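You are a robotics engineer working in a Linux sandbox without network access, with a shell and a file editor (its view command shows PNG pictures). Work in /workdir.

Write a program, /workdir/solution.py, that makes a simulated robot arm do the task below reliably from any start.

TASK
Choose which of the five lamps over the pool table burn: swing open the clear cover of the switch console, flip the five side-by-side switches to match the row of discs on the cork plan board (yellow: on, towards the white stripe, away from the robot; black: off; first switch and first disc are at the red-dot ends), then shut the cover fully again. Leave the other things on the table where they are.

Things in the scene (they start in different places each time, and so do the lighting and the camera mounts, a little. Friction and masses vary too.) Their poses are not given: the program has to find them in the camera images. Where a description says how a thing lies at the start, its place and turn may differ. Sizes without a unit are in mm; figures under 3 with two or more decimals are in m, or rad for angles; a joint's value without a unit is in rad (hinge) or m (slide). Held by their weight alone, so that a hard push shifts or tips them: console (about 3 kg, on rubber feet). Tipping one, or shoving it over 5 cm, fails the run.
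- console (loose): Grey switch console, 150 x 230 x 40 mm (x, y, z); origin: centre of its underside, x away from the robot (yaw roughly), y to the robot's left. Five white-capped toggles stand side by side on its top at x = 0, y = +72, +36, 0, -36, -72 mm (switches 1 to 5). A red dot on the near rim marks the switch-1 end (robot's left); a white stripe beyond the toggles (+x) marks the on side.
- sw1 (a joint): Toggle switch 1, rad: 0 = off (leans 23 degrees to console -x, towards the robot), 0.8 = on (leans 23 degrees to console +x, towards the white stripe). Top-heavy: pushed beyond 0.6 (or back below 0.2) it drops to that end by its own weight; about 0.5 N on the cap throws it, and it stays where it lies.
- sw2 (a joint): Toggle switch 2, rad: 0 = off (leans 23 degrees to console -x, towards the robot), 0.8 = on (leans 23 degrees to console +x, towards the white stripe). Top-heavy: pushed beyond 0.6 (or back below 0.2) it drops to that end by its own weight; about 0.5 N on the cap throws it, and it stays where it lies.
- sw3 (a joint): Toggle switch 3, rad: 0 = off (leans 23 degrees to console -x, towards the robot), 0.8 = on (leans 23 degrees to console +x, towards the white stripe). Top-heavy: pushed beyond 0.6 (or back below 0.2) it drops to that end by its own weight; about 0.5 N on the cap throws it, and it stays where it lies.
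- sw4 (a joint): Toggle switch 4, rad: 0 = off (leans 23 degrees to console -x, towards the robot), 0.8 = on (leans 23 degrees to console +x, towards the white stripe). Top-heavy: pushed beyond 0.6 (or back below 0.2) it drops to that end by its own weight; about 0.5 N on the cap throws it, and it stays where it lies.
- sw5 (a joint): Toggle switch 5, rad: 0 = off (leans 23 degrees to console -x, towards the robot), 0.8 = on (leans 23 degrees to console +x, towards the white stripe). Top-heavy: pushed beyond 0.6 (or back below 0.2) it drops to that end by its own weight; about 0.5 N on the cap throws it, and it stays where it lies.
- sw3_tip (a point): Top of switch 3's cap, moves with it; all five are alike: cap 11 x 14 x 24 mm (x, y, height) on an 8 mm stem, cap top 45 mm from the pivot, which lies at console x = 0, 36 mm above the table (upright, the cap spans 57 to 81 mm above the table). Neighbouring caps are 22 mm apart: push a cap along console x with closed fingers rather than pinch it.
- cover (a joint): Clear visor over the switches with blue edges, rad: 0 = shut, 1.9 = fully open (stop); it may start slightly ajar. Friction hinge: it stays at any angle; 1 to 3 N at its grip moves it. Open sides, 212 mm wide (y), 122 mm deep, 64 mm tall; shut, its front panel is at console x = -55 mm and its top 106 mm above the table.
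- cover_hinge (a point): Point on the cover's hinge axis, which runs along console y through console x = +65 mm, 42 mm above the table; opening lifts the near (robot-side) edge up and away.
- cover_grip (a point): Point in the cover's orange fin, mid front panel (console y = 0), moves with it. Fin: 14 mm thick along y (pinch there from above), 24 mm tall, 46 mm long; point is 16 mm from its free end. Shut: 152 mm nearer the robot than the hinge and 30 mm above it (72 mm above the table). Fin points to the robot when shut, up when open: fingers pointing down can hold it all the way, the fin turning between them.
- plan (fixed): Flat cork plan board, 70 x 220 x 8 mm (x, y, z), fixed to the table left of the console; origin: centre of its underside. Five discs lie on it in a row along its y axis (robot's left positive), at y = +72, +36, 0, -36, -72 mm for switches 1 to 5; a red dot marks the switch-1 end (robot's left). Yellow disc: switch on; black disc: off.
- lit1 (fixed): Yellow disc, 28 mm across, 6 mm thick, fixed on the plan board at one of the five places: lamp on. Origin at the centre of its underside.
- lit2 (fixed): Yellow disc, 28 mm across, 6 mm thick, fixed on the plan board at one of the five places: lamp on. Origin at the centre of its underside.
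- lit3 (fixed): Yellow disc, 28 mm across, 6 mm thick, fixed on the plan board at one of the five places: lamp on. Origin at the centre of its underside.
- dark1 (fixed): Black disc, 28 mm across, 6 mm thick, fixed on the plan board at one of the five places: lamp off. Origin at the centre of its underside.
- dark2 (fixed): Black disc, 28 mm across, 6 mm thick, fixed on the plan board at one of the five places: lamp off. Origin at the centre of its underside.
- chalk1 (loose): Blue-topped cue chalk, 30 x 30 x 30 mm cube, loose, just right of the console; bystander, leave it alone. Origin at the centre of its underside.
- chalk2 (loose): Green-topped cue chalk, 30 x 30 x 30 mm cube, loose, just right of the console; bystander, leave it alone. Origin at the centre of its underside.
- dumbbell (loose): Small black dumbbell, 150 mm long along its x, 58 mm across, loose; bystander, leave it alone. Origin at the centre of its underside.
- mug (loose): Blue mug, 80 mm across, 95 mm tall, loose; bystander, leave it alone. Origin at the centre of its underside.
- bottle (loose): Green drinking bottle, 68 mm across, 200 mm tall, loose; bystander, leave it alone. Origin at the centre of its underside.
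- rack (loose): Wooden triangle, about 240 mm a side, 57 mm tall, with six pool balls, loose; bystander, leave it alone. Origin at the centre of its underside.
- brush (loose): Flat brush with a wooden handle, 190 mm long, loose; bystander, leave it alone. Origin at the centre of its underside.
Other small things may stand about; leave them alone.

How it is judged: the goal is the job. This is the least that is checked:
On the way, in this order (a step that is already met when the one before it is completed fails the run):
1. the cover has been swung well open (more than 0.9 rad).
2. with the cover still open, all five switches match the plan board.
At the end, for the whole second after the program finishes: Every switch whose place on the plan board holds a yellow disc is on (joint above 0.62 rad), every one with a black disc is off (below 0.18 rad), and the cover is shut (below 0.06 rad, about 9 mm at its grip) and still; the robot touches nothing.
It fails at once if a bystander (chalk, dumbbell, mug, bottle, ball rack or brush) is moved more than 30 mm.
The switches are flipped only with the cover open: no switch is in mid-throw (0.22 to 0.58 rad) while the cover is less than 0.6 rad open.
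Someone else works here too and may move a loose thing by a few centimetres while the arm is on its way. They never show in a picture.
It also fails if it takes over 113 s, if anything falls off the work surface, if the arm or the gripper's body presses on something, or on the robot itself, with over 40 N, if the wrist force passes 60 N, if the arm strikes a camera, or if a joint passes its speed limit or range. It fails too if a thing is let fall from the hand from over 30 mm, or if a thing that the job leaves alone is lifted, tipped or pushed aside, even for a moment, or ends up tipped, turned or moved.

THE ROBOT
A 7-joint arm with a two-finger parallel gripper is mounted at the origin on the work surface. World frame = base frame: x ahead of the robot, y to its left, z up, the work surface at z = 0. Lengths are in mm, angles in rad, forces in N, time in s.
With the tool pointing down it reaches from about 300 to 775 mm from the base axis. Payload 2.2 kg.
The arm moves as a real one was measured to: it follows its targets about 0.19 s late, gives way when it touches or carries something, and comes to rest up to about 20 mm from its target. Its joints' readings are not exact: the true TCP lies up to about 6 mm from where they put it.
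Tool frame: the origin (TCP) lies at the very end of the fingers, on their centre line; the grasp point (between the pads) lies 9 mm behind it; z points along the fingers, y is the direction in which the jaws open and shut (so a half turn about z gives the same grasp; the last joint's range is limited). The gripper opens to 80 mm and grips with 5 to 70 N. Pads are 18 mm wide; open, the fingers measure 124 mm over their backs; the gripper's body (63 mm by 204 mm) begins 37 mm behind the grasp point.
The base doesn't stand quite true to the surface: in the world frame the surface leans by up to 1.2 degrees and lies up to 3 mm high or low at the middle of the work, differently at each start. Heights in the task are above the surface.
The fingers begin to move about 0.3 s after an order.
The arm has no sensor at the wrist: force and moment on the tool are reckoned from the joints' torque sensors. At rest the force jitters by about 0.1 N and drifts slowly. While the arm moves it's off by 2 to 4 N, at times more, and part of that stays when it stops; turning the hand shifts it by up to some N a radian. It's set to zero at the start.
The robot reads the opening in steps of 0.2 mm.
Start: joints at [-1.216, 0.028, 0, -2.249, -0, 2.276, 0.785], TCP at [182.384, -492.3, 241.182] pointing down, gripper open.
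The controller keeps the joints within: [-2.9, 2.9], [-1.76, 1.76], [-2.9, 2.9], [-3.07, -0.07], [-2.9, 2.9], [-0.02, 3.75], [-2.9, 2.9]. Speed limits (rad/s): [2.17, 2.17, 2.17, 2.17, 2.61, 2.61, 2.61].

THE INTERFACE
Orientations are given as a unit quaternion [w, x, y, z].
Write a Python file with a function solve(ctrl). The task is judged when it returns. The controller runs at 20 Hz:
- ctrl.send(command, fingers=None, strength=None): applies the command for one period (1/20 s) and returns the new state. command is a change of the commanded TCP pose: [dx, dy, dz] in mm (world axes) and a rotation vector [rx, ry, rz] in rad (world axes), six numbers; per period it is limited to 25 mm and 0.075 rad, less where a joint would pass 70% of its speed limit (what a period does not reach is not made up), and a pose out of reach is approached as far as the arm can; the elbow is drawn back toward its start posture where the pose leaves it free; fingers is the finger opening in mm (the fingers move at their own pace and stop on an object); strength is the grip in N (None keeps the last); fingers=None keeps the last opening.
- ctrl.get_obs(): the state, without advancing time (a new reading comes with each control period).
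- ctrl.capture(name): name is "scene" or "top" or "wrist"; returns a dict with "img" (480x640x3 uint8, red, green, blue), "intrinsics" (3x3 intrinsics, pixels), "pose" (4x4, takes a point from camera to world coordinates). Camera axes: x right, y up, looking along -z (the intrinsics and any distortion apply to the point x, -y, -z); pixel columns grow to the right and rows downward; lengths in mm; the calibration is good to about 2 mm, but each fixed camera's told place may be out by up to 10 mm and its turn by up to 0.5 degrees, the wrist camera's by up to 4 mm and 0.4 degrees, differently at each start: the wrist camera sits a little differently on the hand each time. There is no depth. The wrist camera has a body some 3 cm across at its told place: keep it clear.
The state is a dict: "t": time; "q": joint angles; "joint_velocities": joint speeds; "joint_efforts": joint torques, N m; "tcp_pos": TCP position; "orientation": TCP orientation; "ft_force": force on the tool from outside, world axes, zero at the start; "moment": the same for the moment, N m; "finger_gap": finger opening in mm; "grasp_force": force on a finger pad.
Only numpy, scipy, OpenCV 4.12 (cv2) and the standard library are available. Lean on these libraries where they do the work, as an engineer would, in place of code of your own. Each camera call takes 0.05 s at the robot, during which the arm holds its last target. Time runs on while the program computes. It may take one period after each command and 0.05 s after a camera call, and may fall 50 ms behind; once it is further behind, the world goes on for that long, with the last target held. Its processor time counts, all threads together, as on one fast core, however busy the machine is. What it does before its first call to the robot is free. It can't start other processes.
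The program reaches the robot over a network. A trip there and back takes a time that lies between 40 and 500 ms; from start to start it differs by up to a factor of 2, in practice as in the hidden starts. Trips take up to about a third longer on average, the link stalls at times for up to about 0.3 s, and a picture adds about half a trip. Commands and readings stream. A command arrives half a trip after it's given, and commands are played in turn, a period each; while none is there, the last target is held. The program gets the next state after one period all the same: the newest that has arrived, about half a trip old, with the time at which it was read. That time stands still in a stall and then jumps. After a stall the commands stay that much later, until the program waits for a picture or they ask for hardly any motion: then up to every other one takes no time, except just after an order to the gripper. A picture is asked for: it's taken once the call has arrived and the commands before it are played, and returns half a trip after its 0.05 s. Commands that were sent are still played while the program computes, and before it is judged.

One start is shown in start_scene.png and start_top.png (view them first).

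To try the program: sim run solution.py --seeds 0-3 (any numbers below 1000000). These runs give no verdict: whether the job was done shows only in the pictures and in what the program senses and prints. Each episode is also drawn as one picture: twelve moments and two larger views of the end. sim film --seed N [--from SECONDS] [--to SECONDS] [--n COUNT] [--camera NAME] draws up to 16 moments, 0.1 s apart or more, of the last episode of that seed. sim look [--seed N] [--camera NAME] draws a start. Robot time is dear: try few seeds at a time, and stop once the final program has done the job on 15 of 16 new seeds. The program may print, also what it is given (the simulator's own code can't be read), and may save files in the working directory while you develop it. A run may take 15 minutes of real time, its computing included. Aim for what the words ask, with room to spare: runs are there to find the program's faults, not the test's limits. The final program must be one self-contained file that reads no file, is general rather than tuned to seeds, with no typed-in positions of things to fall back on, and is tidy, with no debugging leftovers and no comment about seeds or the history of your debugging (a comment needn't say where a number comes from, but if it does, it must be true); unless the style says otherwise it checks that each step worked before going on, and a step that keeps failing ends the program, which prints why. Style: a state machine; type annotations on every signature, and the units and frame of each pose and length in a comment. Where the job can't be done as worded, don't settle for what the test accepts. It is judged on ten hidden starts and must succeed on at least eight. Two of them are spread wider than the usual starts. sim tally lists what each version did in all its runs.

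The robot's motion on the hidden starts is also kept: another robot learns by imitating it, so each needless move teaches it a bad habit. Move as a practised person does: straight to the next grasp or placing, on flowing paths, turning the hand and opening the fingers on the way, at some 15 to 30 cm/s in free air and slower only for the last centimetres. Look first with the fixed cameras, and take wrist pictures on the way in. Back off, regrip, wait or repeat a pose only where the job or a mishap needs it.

View /workdir/start_scene.png

View /workdir/start_top.png

```bash
cd /workdir; ls -la; sim --help; for c in run film look tally; do sim $c --help; done; nproc; python3 --version
```

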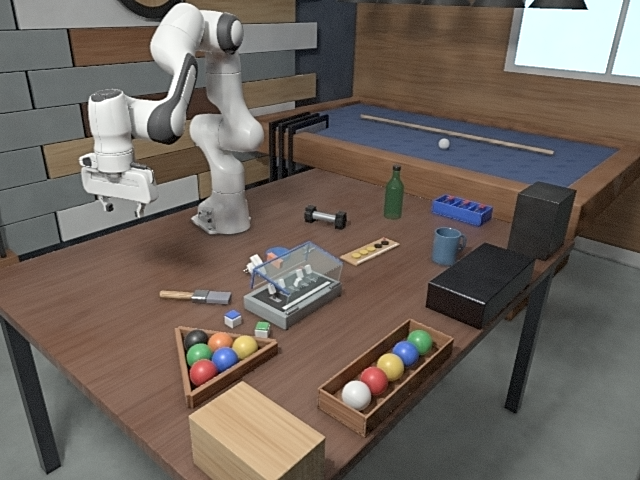

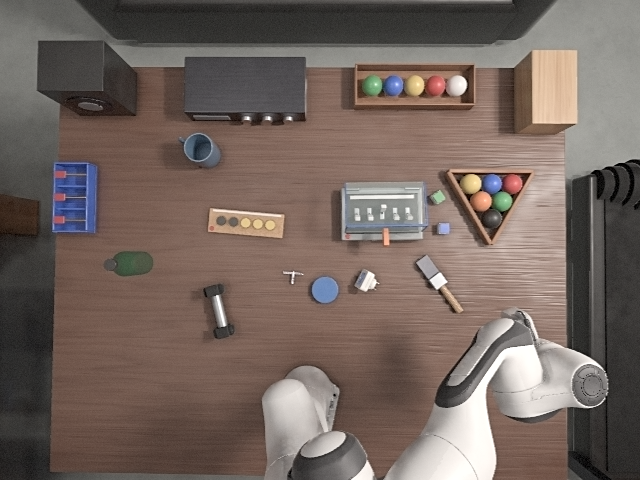

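```text
total 892
drwxr-xr-x  3 agent agent   4096 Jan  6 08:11 .
drwxr-xr-x 23 root  root    4096 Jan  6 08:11 ..
drwxr-xr-x  2 agent agent   4096 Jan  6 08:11 pics
-rw-r--r--  1 agent agent 470999 Jan  1  1970 start_scene.png
-rw-r--r--  1 agent agent 427259 Jan  1  1970 start_top.png
usage: sim [-h] {run,look,film,tally} ...

positional arguments:
  {run,look,film,tally}

options:
  -h, --help            show this help message and exit
usage: sim run [-h] [--seeds SEEDS] [--film] program

positional arguments:
  program

options:
  -h, --help     show this help message and exit
  --seeds SEEDS
  --film
usage: sim film [-h] [--seed SEED] [--from START] [--to STOP] [--n N]
                [--camera CAMERA]

options:
  -h, --help       show this help message and exit
  --seed SEED
  --from START
  --to STOP
  --n N
  --camera CAMERA
usage: sim look [-h] [--seed SEED] [--camera CAMERA]

options:
  -h, --help       show this help message and exit
  --seed SEED
  --camera CAMERA
usage: sim tally [-h] [program]

positional arguments:
  program

options:
  -h, --help  show this help message and exit
4
Python 3.13.15
```

```bash
cd /workdir; mkdir -p data; cat > probe.py <<'E'
import numpy as np, pickle, time, os
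def solve(ctrl):
    o=ctrl.get_obs(); print(o)
    d={}
    for n in ("top","scene","wrist"):
        c=ctrl.capture(n); d[n]=c
        print(n,{k:(v if k!='img' else None) for k,v in c.items()}, ctrl.get_obs()['t'])
    k=len(os.listdir('data'))
    pickle.dump(d,open(f'data/p{k}.pkl','wb'))
E
sim run probe.py --seeds 0-1; ls data pics; for s in 2 3 4 5; do sim look --seed $s --camera top; done; python3 -c "import cv2,scipy,numpy;print(cv2.__version__,scipy.__version__,numpy.__version__)"; pip list 2>/dev/null
```

```text
seed 0: ran (2.23 s)
  peaks (forces smoothed over 0.04 s; joint_speed as a share of its limit): {'wrist_N': 0.04, 'joint_speed': 0.0}
  printed:
    {'t': 0.0, 'q': array([-1.21610430e+00,  3.50171340e-02,  1.08139761e-04, -2.24805297e+00,
           -1.42920901e-05,  2.27631621e+00,  7.85407947e-01]), 'joint_velocities': array([-0.00336732, -0.001159  , -0.00288616, -0.00042844,  0.00156768,
            0.00549015,  0.00041652]), 'joint_efforts': array([ -0.13393172, -30.1221722 ,  -0.05412852,  21.5666881 ,
             0.47729125,   2.49045973,  -0.05648875]), 'tcp_pos': array([ 182.24282829, -491.9164635 ,  237.60536806]), 'orientation': array([-0.00192608,  0.82078805, -0.57122288, -0.0027738 ]), 'ft_force': array([0., 0., 0.]), 'moment': array([-0.0024041 , -0.00155506, -0.00361615]), 'grasp_force': 0.0, 'finger_gap': 80.514}
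    top {'img': None, 'intrinsics': array([[432.44243183,   0.        , 313.70421298],
           [  0.        , 432.44243183, 239.48490844],
           [  0.        ,   0.        ,   1.        ]]), 'pose': array([[ 8.26599323e-03,  9.98065498e-01, -6.16192810e-02,
             3.80424020e+02],
           [-9.99888309e-01,  7.48233475e-03, -1.29376687e-02,
            -4.14777295e+01],
           [-1.24515846e-02,  6.17193414e-02,  9.98015872e-01,
             1.25341444e+03],
           [ 0.00000000e+00,  0.00000000e+00,  0.00000000e+00,
             1.00000000e+00]])} 0.2083
    scene {'img': None, 'intrinsics': array([[521.42948609,   0.        , 317.29047461],
           [  0.        , 521.42948609, 241.57462165],
           [  0.        ,   0.        ,   1.        ]]), 'pose': array([[ 7.65059635e-01, -2.74842083e-01,  5.82362073e-01,
             1.35670285e+03],
           [ 6.43850228e-01,  3.09817962e-01, -6.99621122e-01,
            -1.12968733e+03],
           [ 1.18590957e-02,  9.10205834e-01,  4.13986355e-01,
             7.53605204e+02],
           [ 0.00000000e+00,  0.00000000e+00,  0.00000000e+00,
             1.00000000e+00]])} 0.55
    wrist {'img': None, 'intrinsics': array([[473.60035842,   0.        , 318.97645481],
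           [  0.        , 473.60035842, 234.84775133],
           [  0.        ,   0.        ,   1.        ]]), 'pose': array([[-9.37670646e-01,  3.24937266e-01,  1.23245826e-01,
             2.25969530e+02],
           [-3.47524576e-01, -8.76055343e-01, -3.34295833e-01,
            -5.57953920e+02],
           [-6.55009803e-04, -3.56290343e-01,  9.34375065e-01,
             3.29408900e+02],
           [ 0.00000000e+00,  0.00000000e+00,  0.00000000e+00,
             1.00000000e+00]])} 0.85
seed 1: ran (2.38 s)
  peaks (forces smoothed over 0.04 s; joint_speed as a share of its limit): {'wrist_N': 0.08, 'joint_speed': 0.0}
  printed:
    {'t': 0.0, 'q': array([-1.21609915e+00,  3.50078247e-02,  1.00895836e-04, -2.24806166e+00,
           -1.47095724e-05,  2.27633001e+00,  7.85397832e-01]), 'joint_velocities': array([-0.002853  , -0.00011054,  0.00390052,  0.00233784,  0.00210668,
            0.00209064,  0.00160755]), 'joint_efforts': array([  0.45004891, -30.21412147,   0.52102818,  21.54037846,
             0.49750395,   2.49103739,  -0.05703221]), 'tcp_pos': array([ 182.24186629, -491.91721766,  237.60769962]), 'orientation': array([-0.00192174,  0.82079044, -0.57121949, -0.00276803]), 'ft_force': array([0., 0., 0.]), 'moment': array([ 0.00356845, -0.00816446,  0.00241554]), 'grasp_force': 0.0, 'finger_gap': 80.514}
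    top {'img': None, 'intrinsics': array([[432.44243183,   0.        , 313.70421298],
           [  0.        , 432.44243183, 239.48490844],
           [  0.        ,   0.        ,   1.        ]]), 'pose': array([[ 1.48695360e-02,  9.98719112e-01, -4.83635452e-02,
             3.94765063e+02],
           [-9.99620728e-01,  1.59694390e-02,  2.24360623e-02,
            -3.99185034e+00],
           [ 2.31796629e-02,  4.80115885e-02,  9.98577784e-01,
             1.23050237e+03],
           [ 0.00000000e+00,  0.00000000e+00,  0.00000000e+00,
             1.00000000e+00]])} 0.2417
    scene {'img': None, 'intrinsics': array([[521.42948609,   0.        , 317.29047461],
           [  0.        , 521.42948609, 241.57462165],
           [  0.        ,   0.        ,   1.        ]]), 'pose': array([[ 7.76409807e-01, -2.52233303e-01,  5.77551878e-01,
             1.35479565e+03],
           [ 6.29521809e-01,  3.53773004e-01, -6.91770883e-01,
            -1.09848475e+03],
           [-2.98346078e-02,  9.00679201e-01,  4.33459195e-01,
             7.46307116e+02],
           [ 0.00000000e+00,  0.00000000e+00,  0.00000000e+00,
             1.00000000e+00]])} 0.6167
    wrist {'img': None, 'intrinsics': array([[473.60035842,   0.        , 318.97645481],
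           [  0.        , 473.60035842, 234.84775133],
           [  0.        ,   0.        ,   1.        ]]), 'pose': array([[-9.37670245e-01,  3.24939112e-01,  1.23244010e-01,
             2.25968450e+02],
           [-3.47525661e-01, -8.76058807e-01, -3.34285627e-01,
            -5.57953195e+02],
           [-6.53473962e-04, -3.56280142e-01,  9.34378956e-01,
             3.29416484e+02],
           [ 0.00000000e+00,  0.00000000e+00,  0.00000000e+00,
             1.00000000e+00]])} 0.9583
2 run
data:
p0.pkl
p1.pkl

pics:
picture: /workdir/pics/look_1.png
picture: /workdir/pics/look_2.png
picture: /workdir/pics/look_3.png
picture: /workdir/pics/look_4.png
4.12.0 1.16.1 2.3.5
```

```bash
cd /workdir; python3 -c "
import cv2,numpy as np,pickle
ims=[cv2.imread(f'pics/look_{i}.png') for i in range(1,5)]
print(ims[0].shape)
cv2.imwrite('m.png',np.vstack([np.hstack(ims[:2]),np.hstack(ims[2:])]))
r=[]
for k in (0,1):
    d=pickle.load(open(f'data/p{k}.pkl','rb'))
    r.append(np.hstack([d[n]['img'][...,::-1] for n in ('top','scene','wrist')]))
cv2.imwrite('m2.png',np.vstack(r))
a=cv2.imread('start_top.png')[160:270,190:470]
b=cv2.imread('start_scene.png')[225:335,200:480]
cv2.imwrite('m3.png',cv2.resize(np.vstack([a,b]),None,fx=5,fy=5,interpolation=cv2.INTER_CUBIC))
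"
```

View /workdir/m.png

View /workdir/m2.png

View /workdir/m3.png

```text
(480, 640, 3)
```

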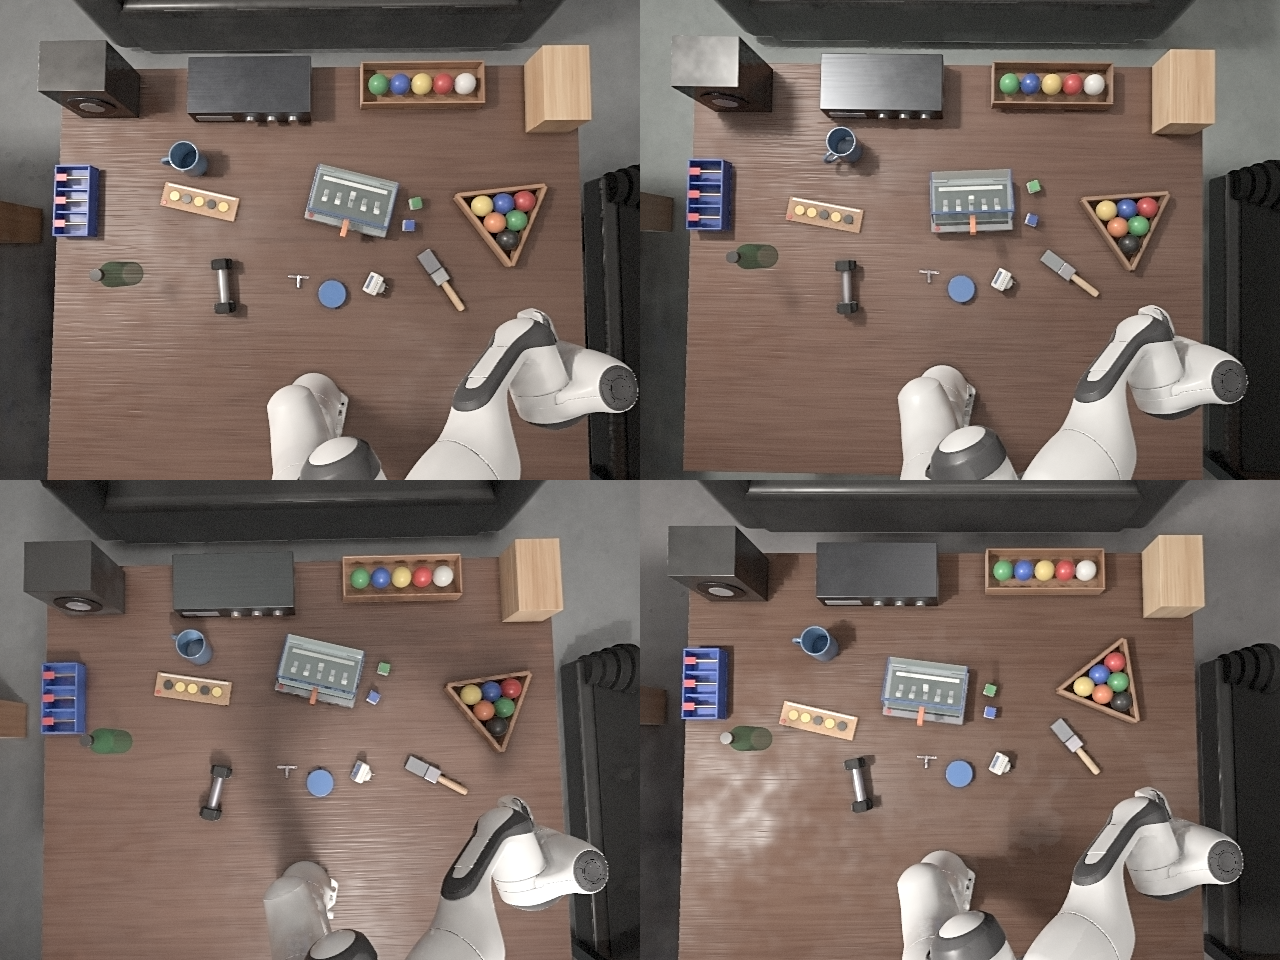

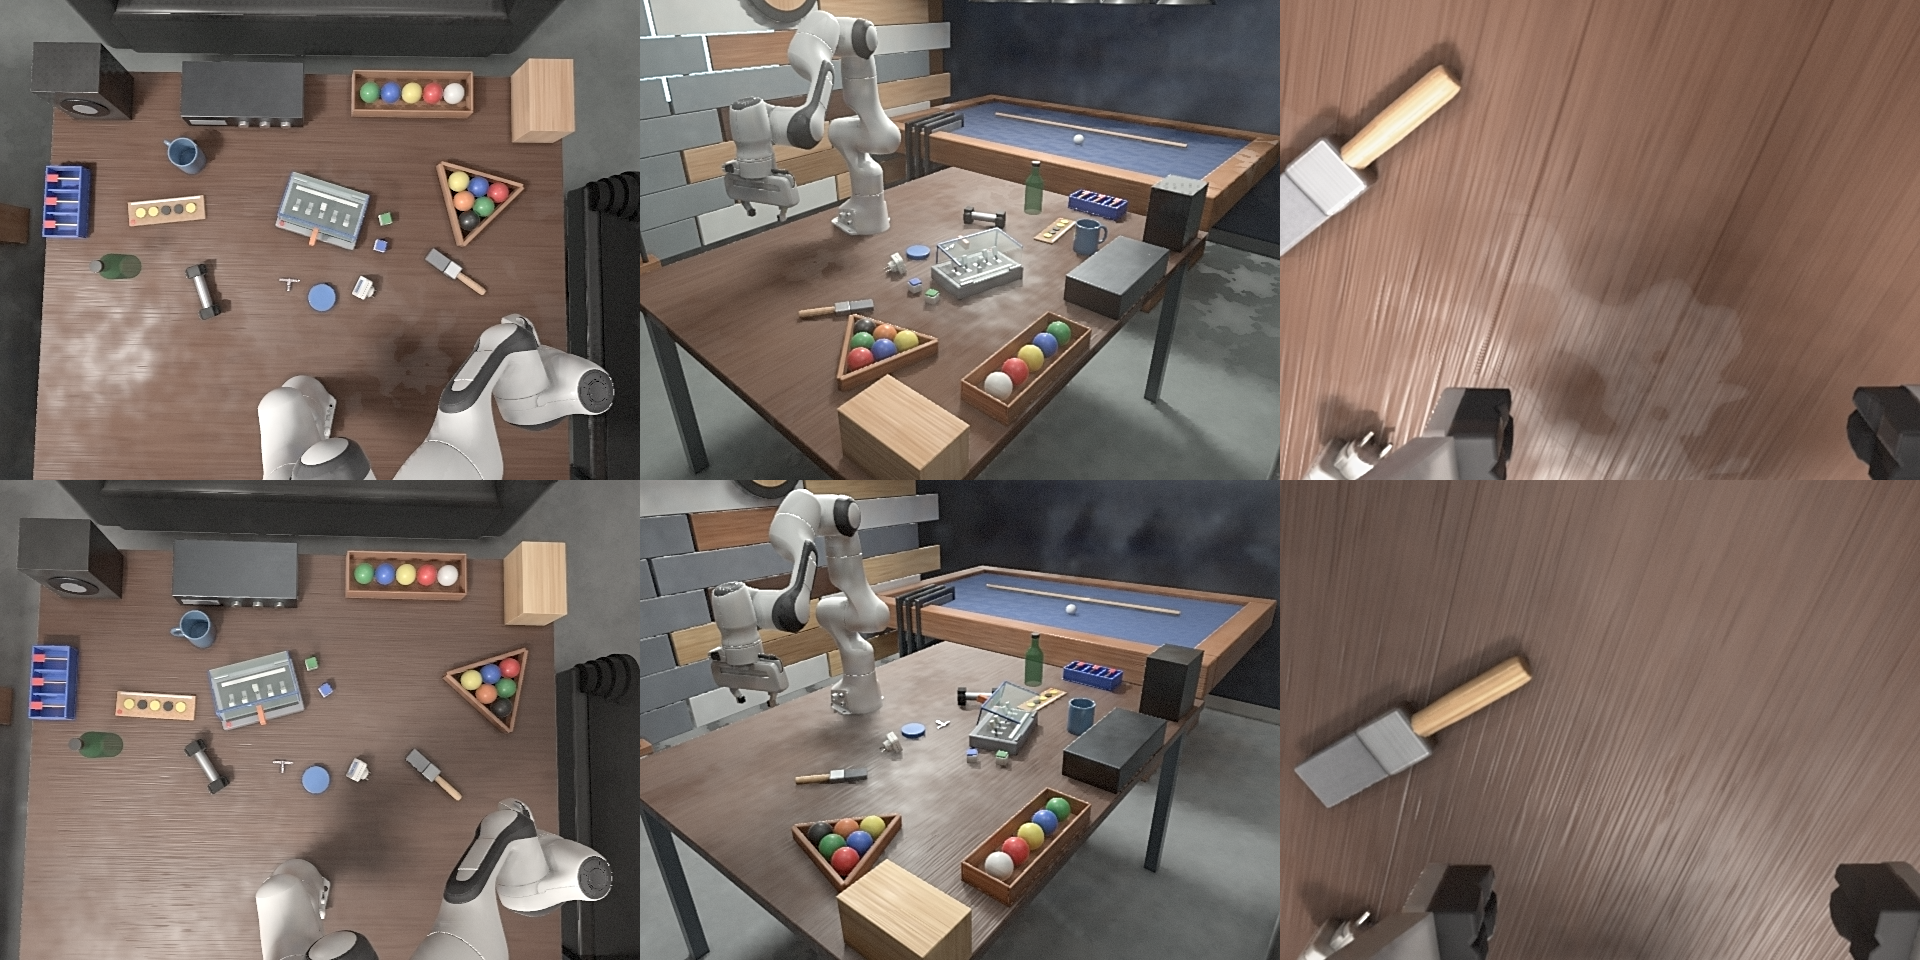

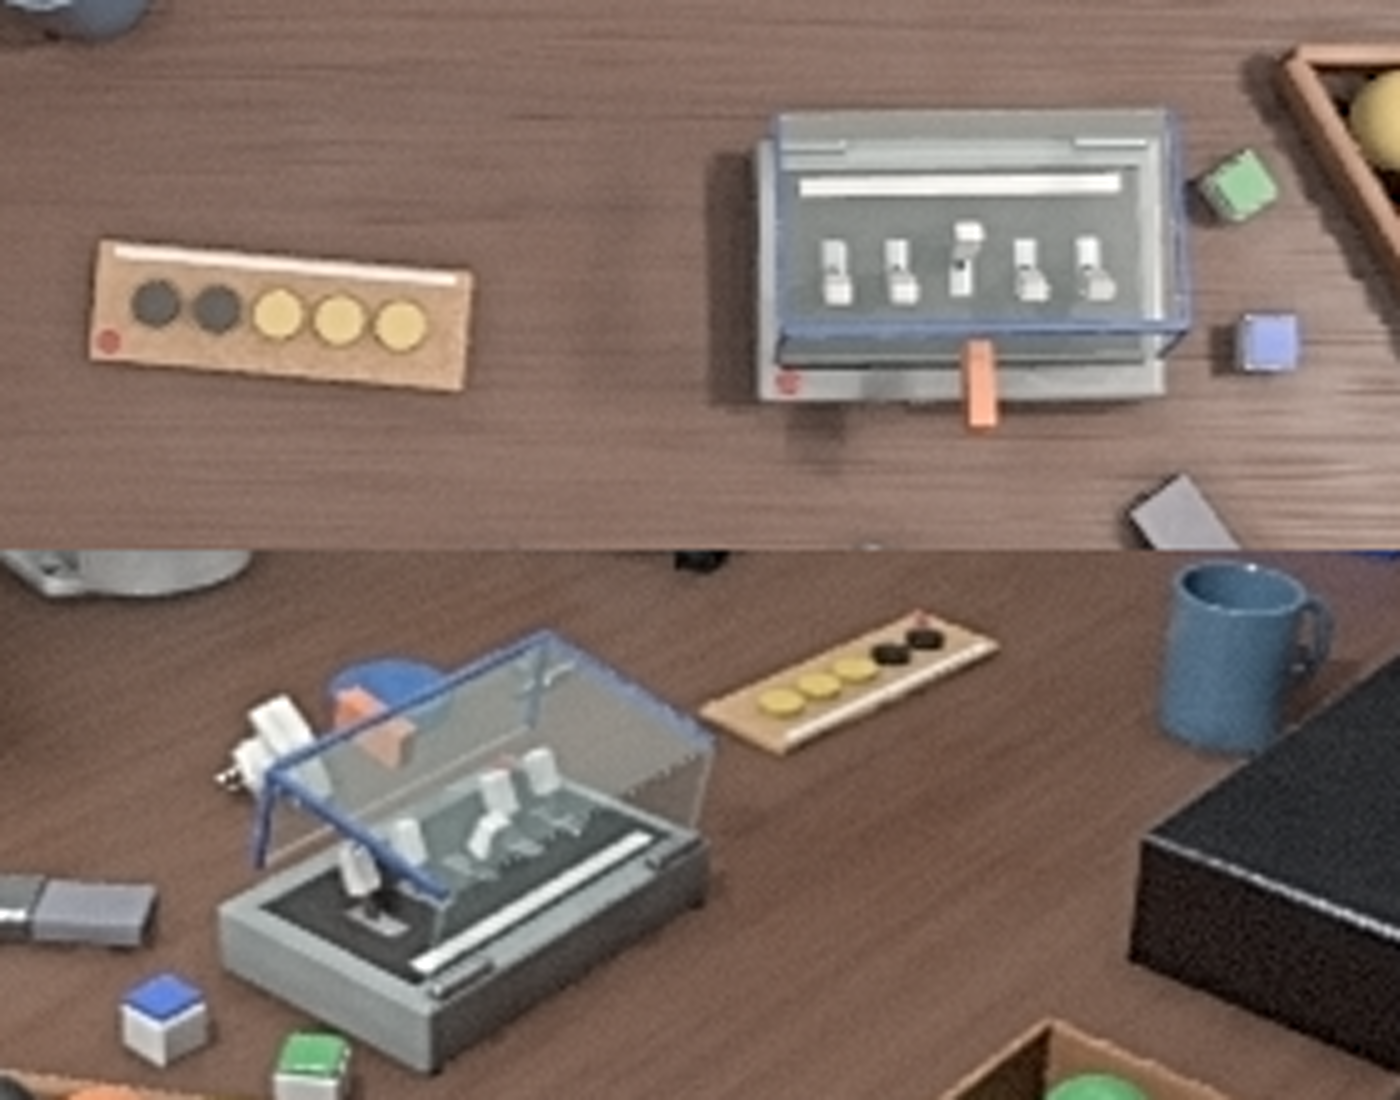

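```bash
cd /workdir; for s in 6 7 8 9 10 11 12 13 14 15 16 17; do sim look --seed $s --camera top; done >/dev/null; ls pics; cat > t0.py <<'E'
import cv2,numpy as np,pickle
from scipy.spatial.transform import Rotation as Rot
def project(c,P):
    T=c['pose'];K=c['intrinsics'];q=(P-T[:3,3])@T[:3,:3]
    return np.stack([K[0,0]*q[...,0]/-q[...,2]+K[0,2],K[1,1]*q[...,1]/q[...,2]+K[1,2]],-1)
d=pickle.load(open('data/p0.pkl','rb'))
print(np.linalg.inv(np.block([[Rot.from_quat([-0.00192608,  0.82078805, -0.57122288, -0.0027738],scalar_first=True).as_matrix(),np.array([[182.24282829], [-491.9164635] ,  [237.60536806]])],[np.zeros((1,3)),np.ones((1,1))]]))@d['wrist']['pose'])
out=[]
for i in range(1,17):
    im=cv2.imread(f'pics/look_{i}.png'); out.append(cv2.resize(im[120:290,110:470],None,fx=1.35,fy=1.35,interpolation=cv2.INTER_CUBIC))
cv2.imwrite('m.png',np.vstack([np.hstack(out[i:i+4]) for i in range(0,16,4)]))
E
python3 t0.py
```

View /workdir/m.png

```text
look_1.png
look_10.png
look_11.png
look_12.png
look_13.png
look_14.png
look_15.png
look_16.png
look_2.png
look_3.png
look_4.png
look_5.png
look_6.png
look_7.png
look_8.png
look_9.png
[[ 1.35880872e-04  9.36760246e-01  3.49971746e-01  7.64933446e+01]
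 [ 9.99999772e-01 -3.58694806e-04  5.71846716e-04 -1.80610905e+01]
 [ 6.61216318e-04  3.49971589e-01 -9.36760081e-01 -9.23223907e+01]
 [ 0.00000000e+00  0.00000000e+00  0.00000000e+00  1.00000000e+00]]
```

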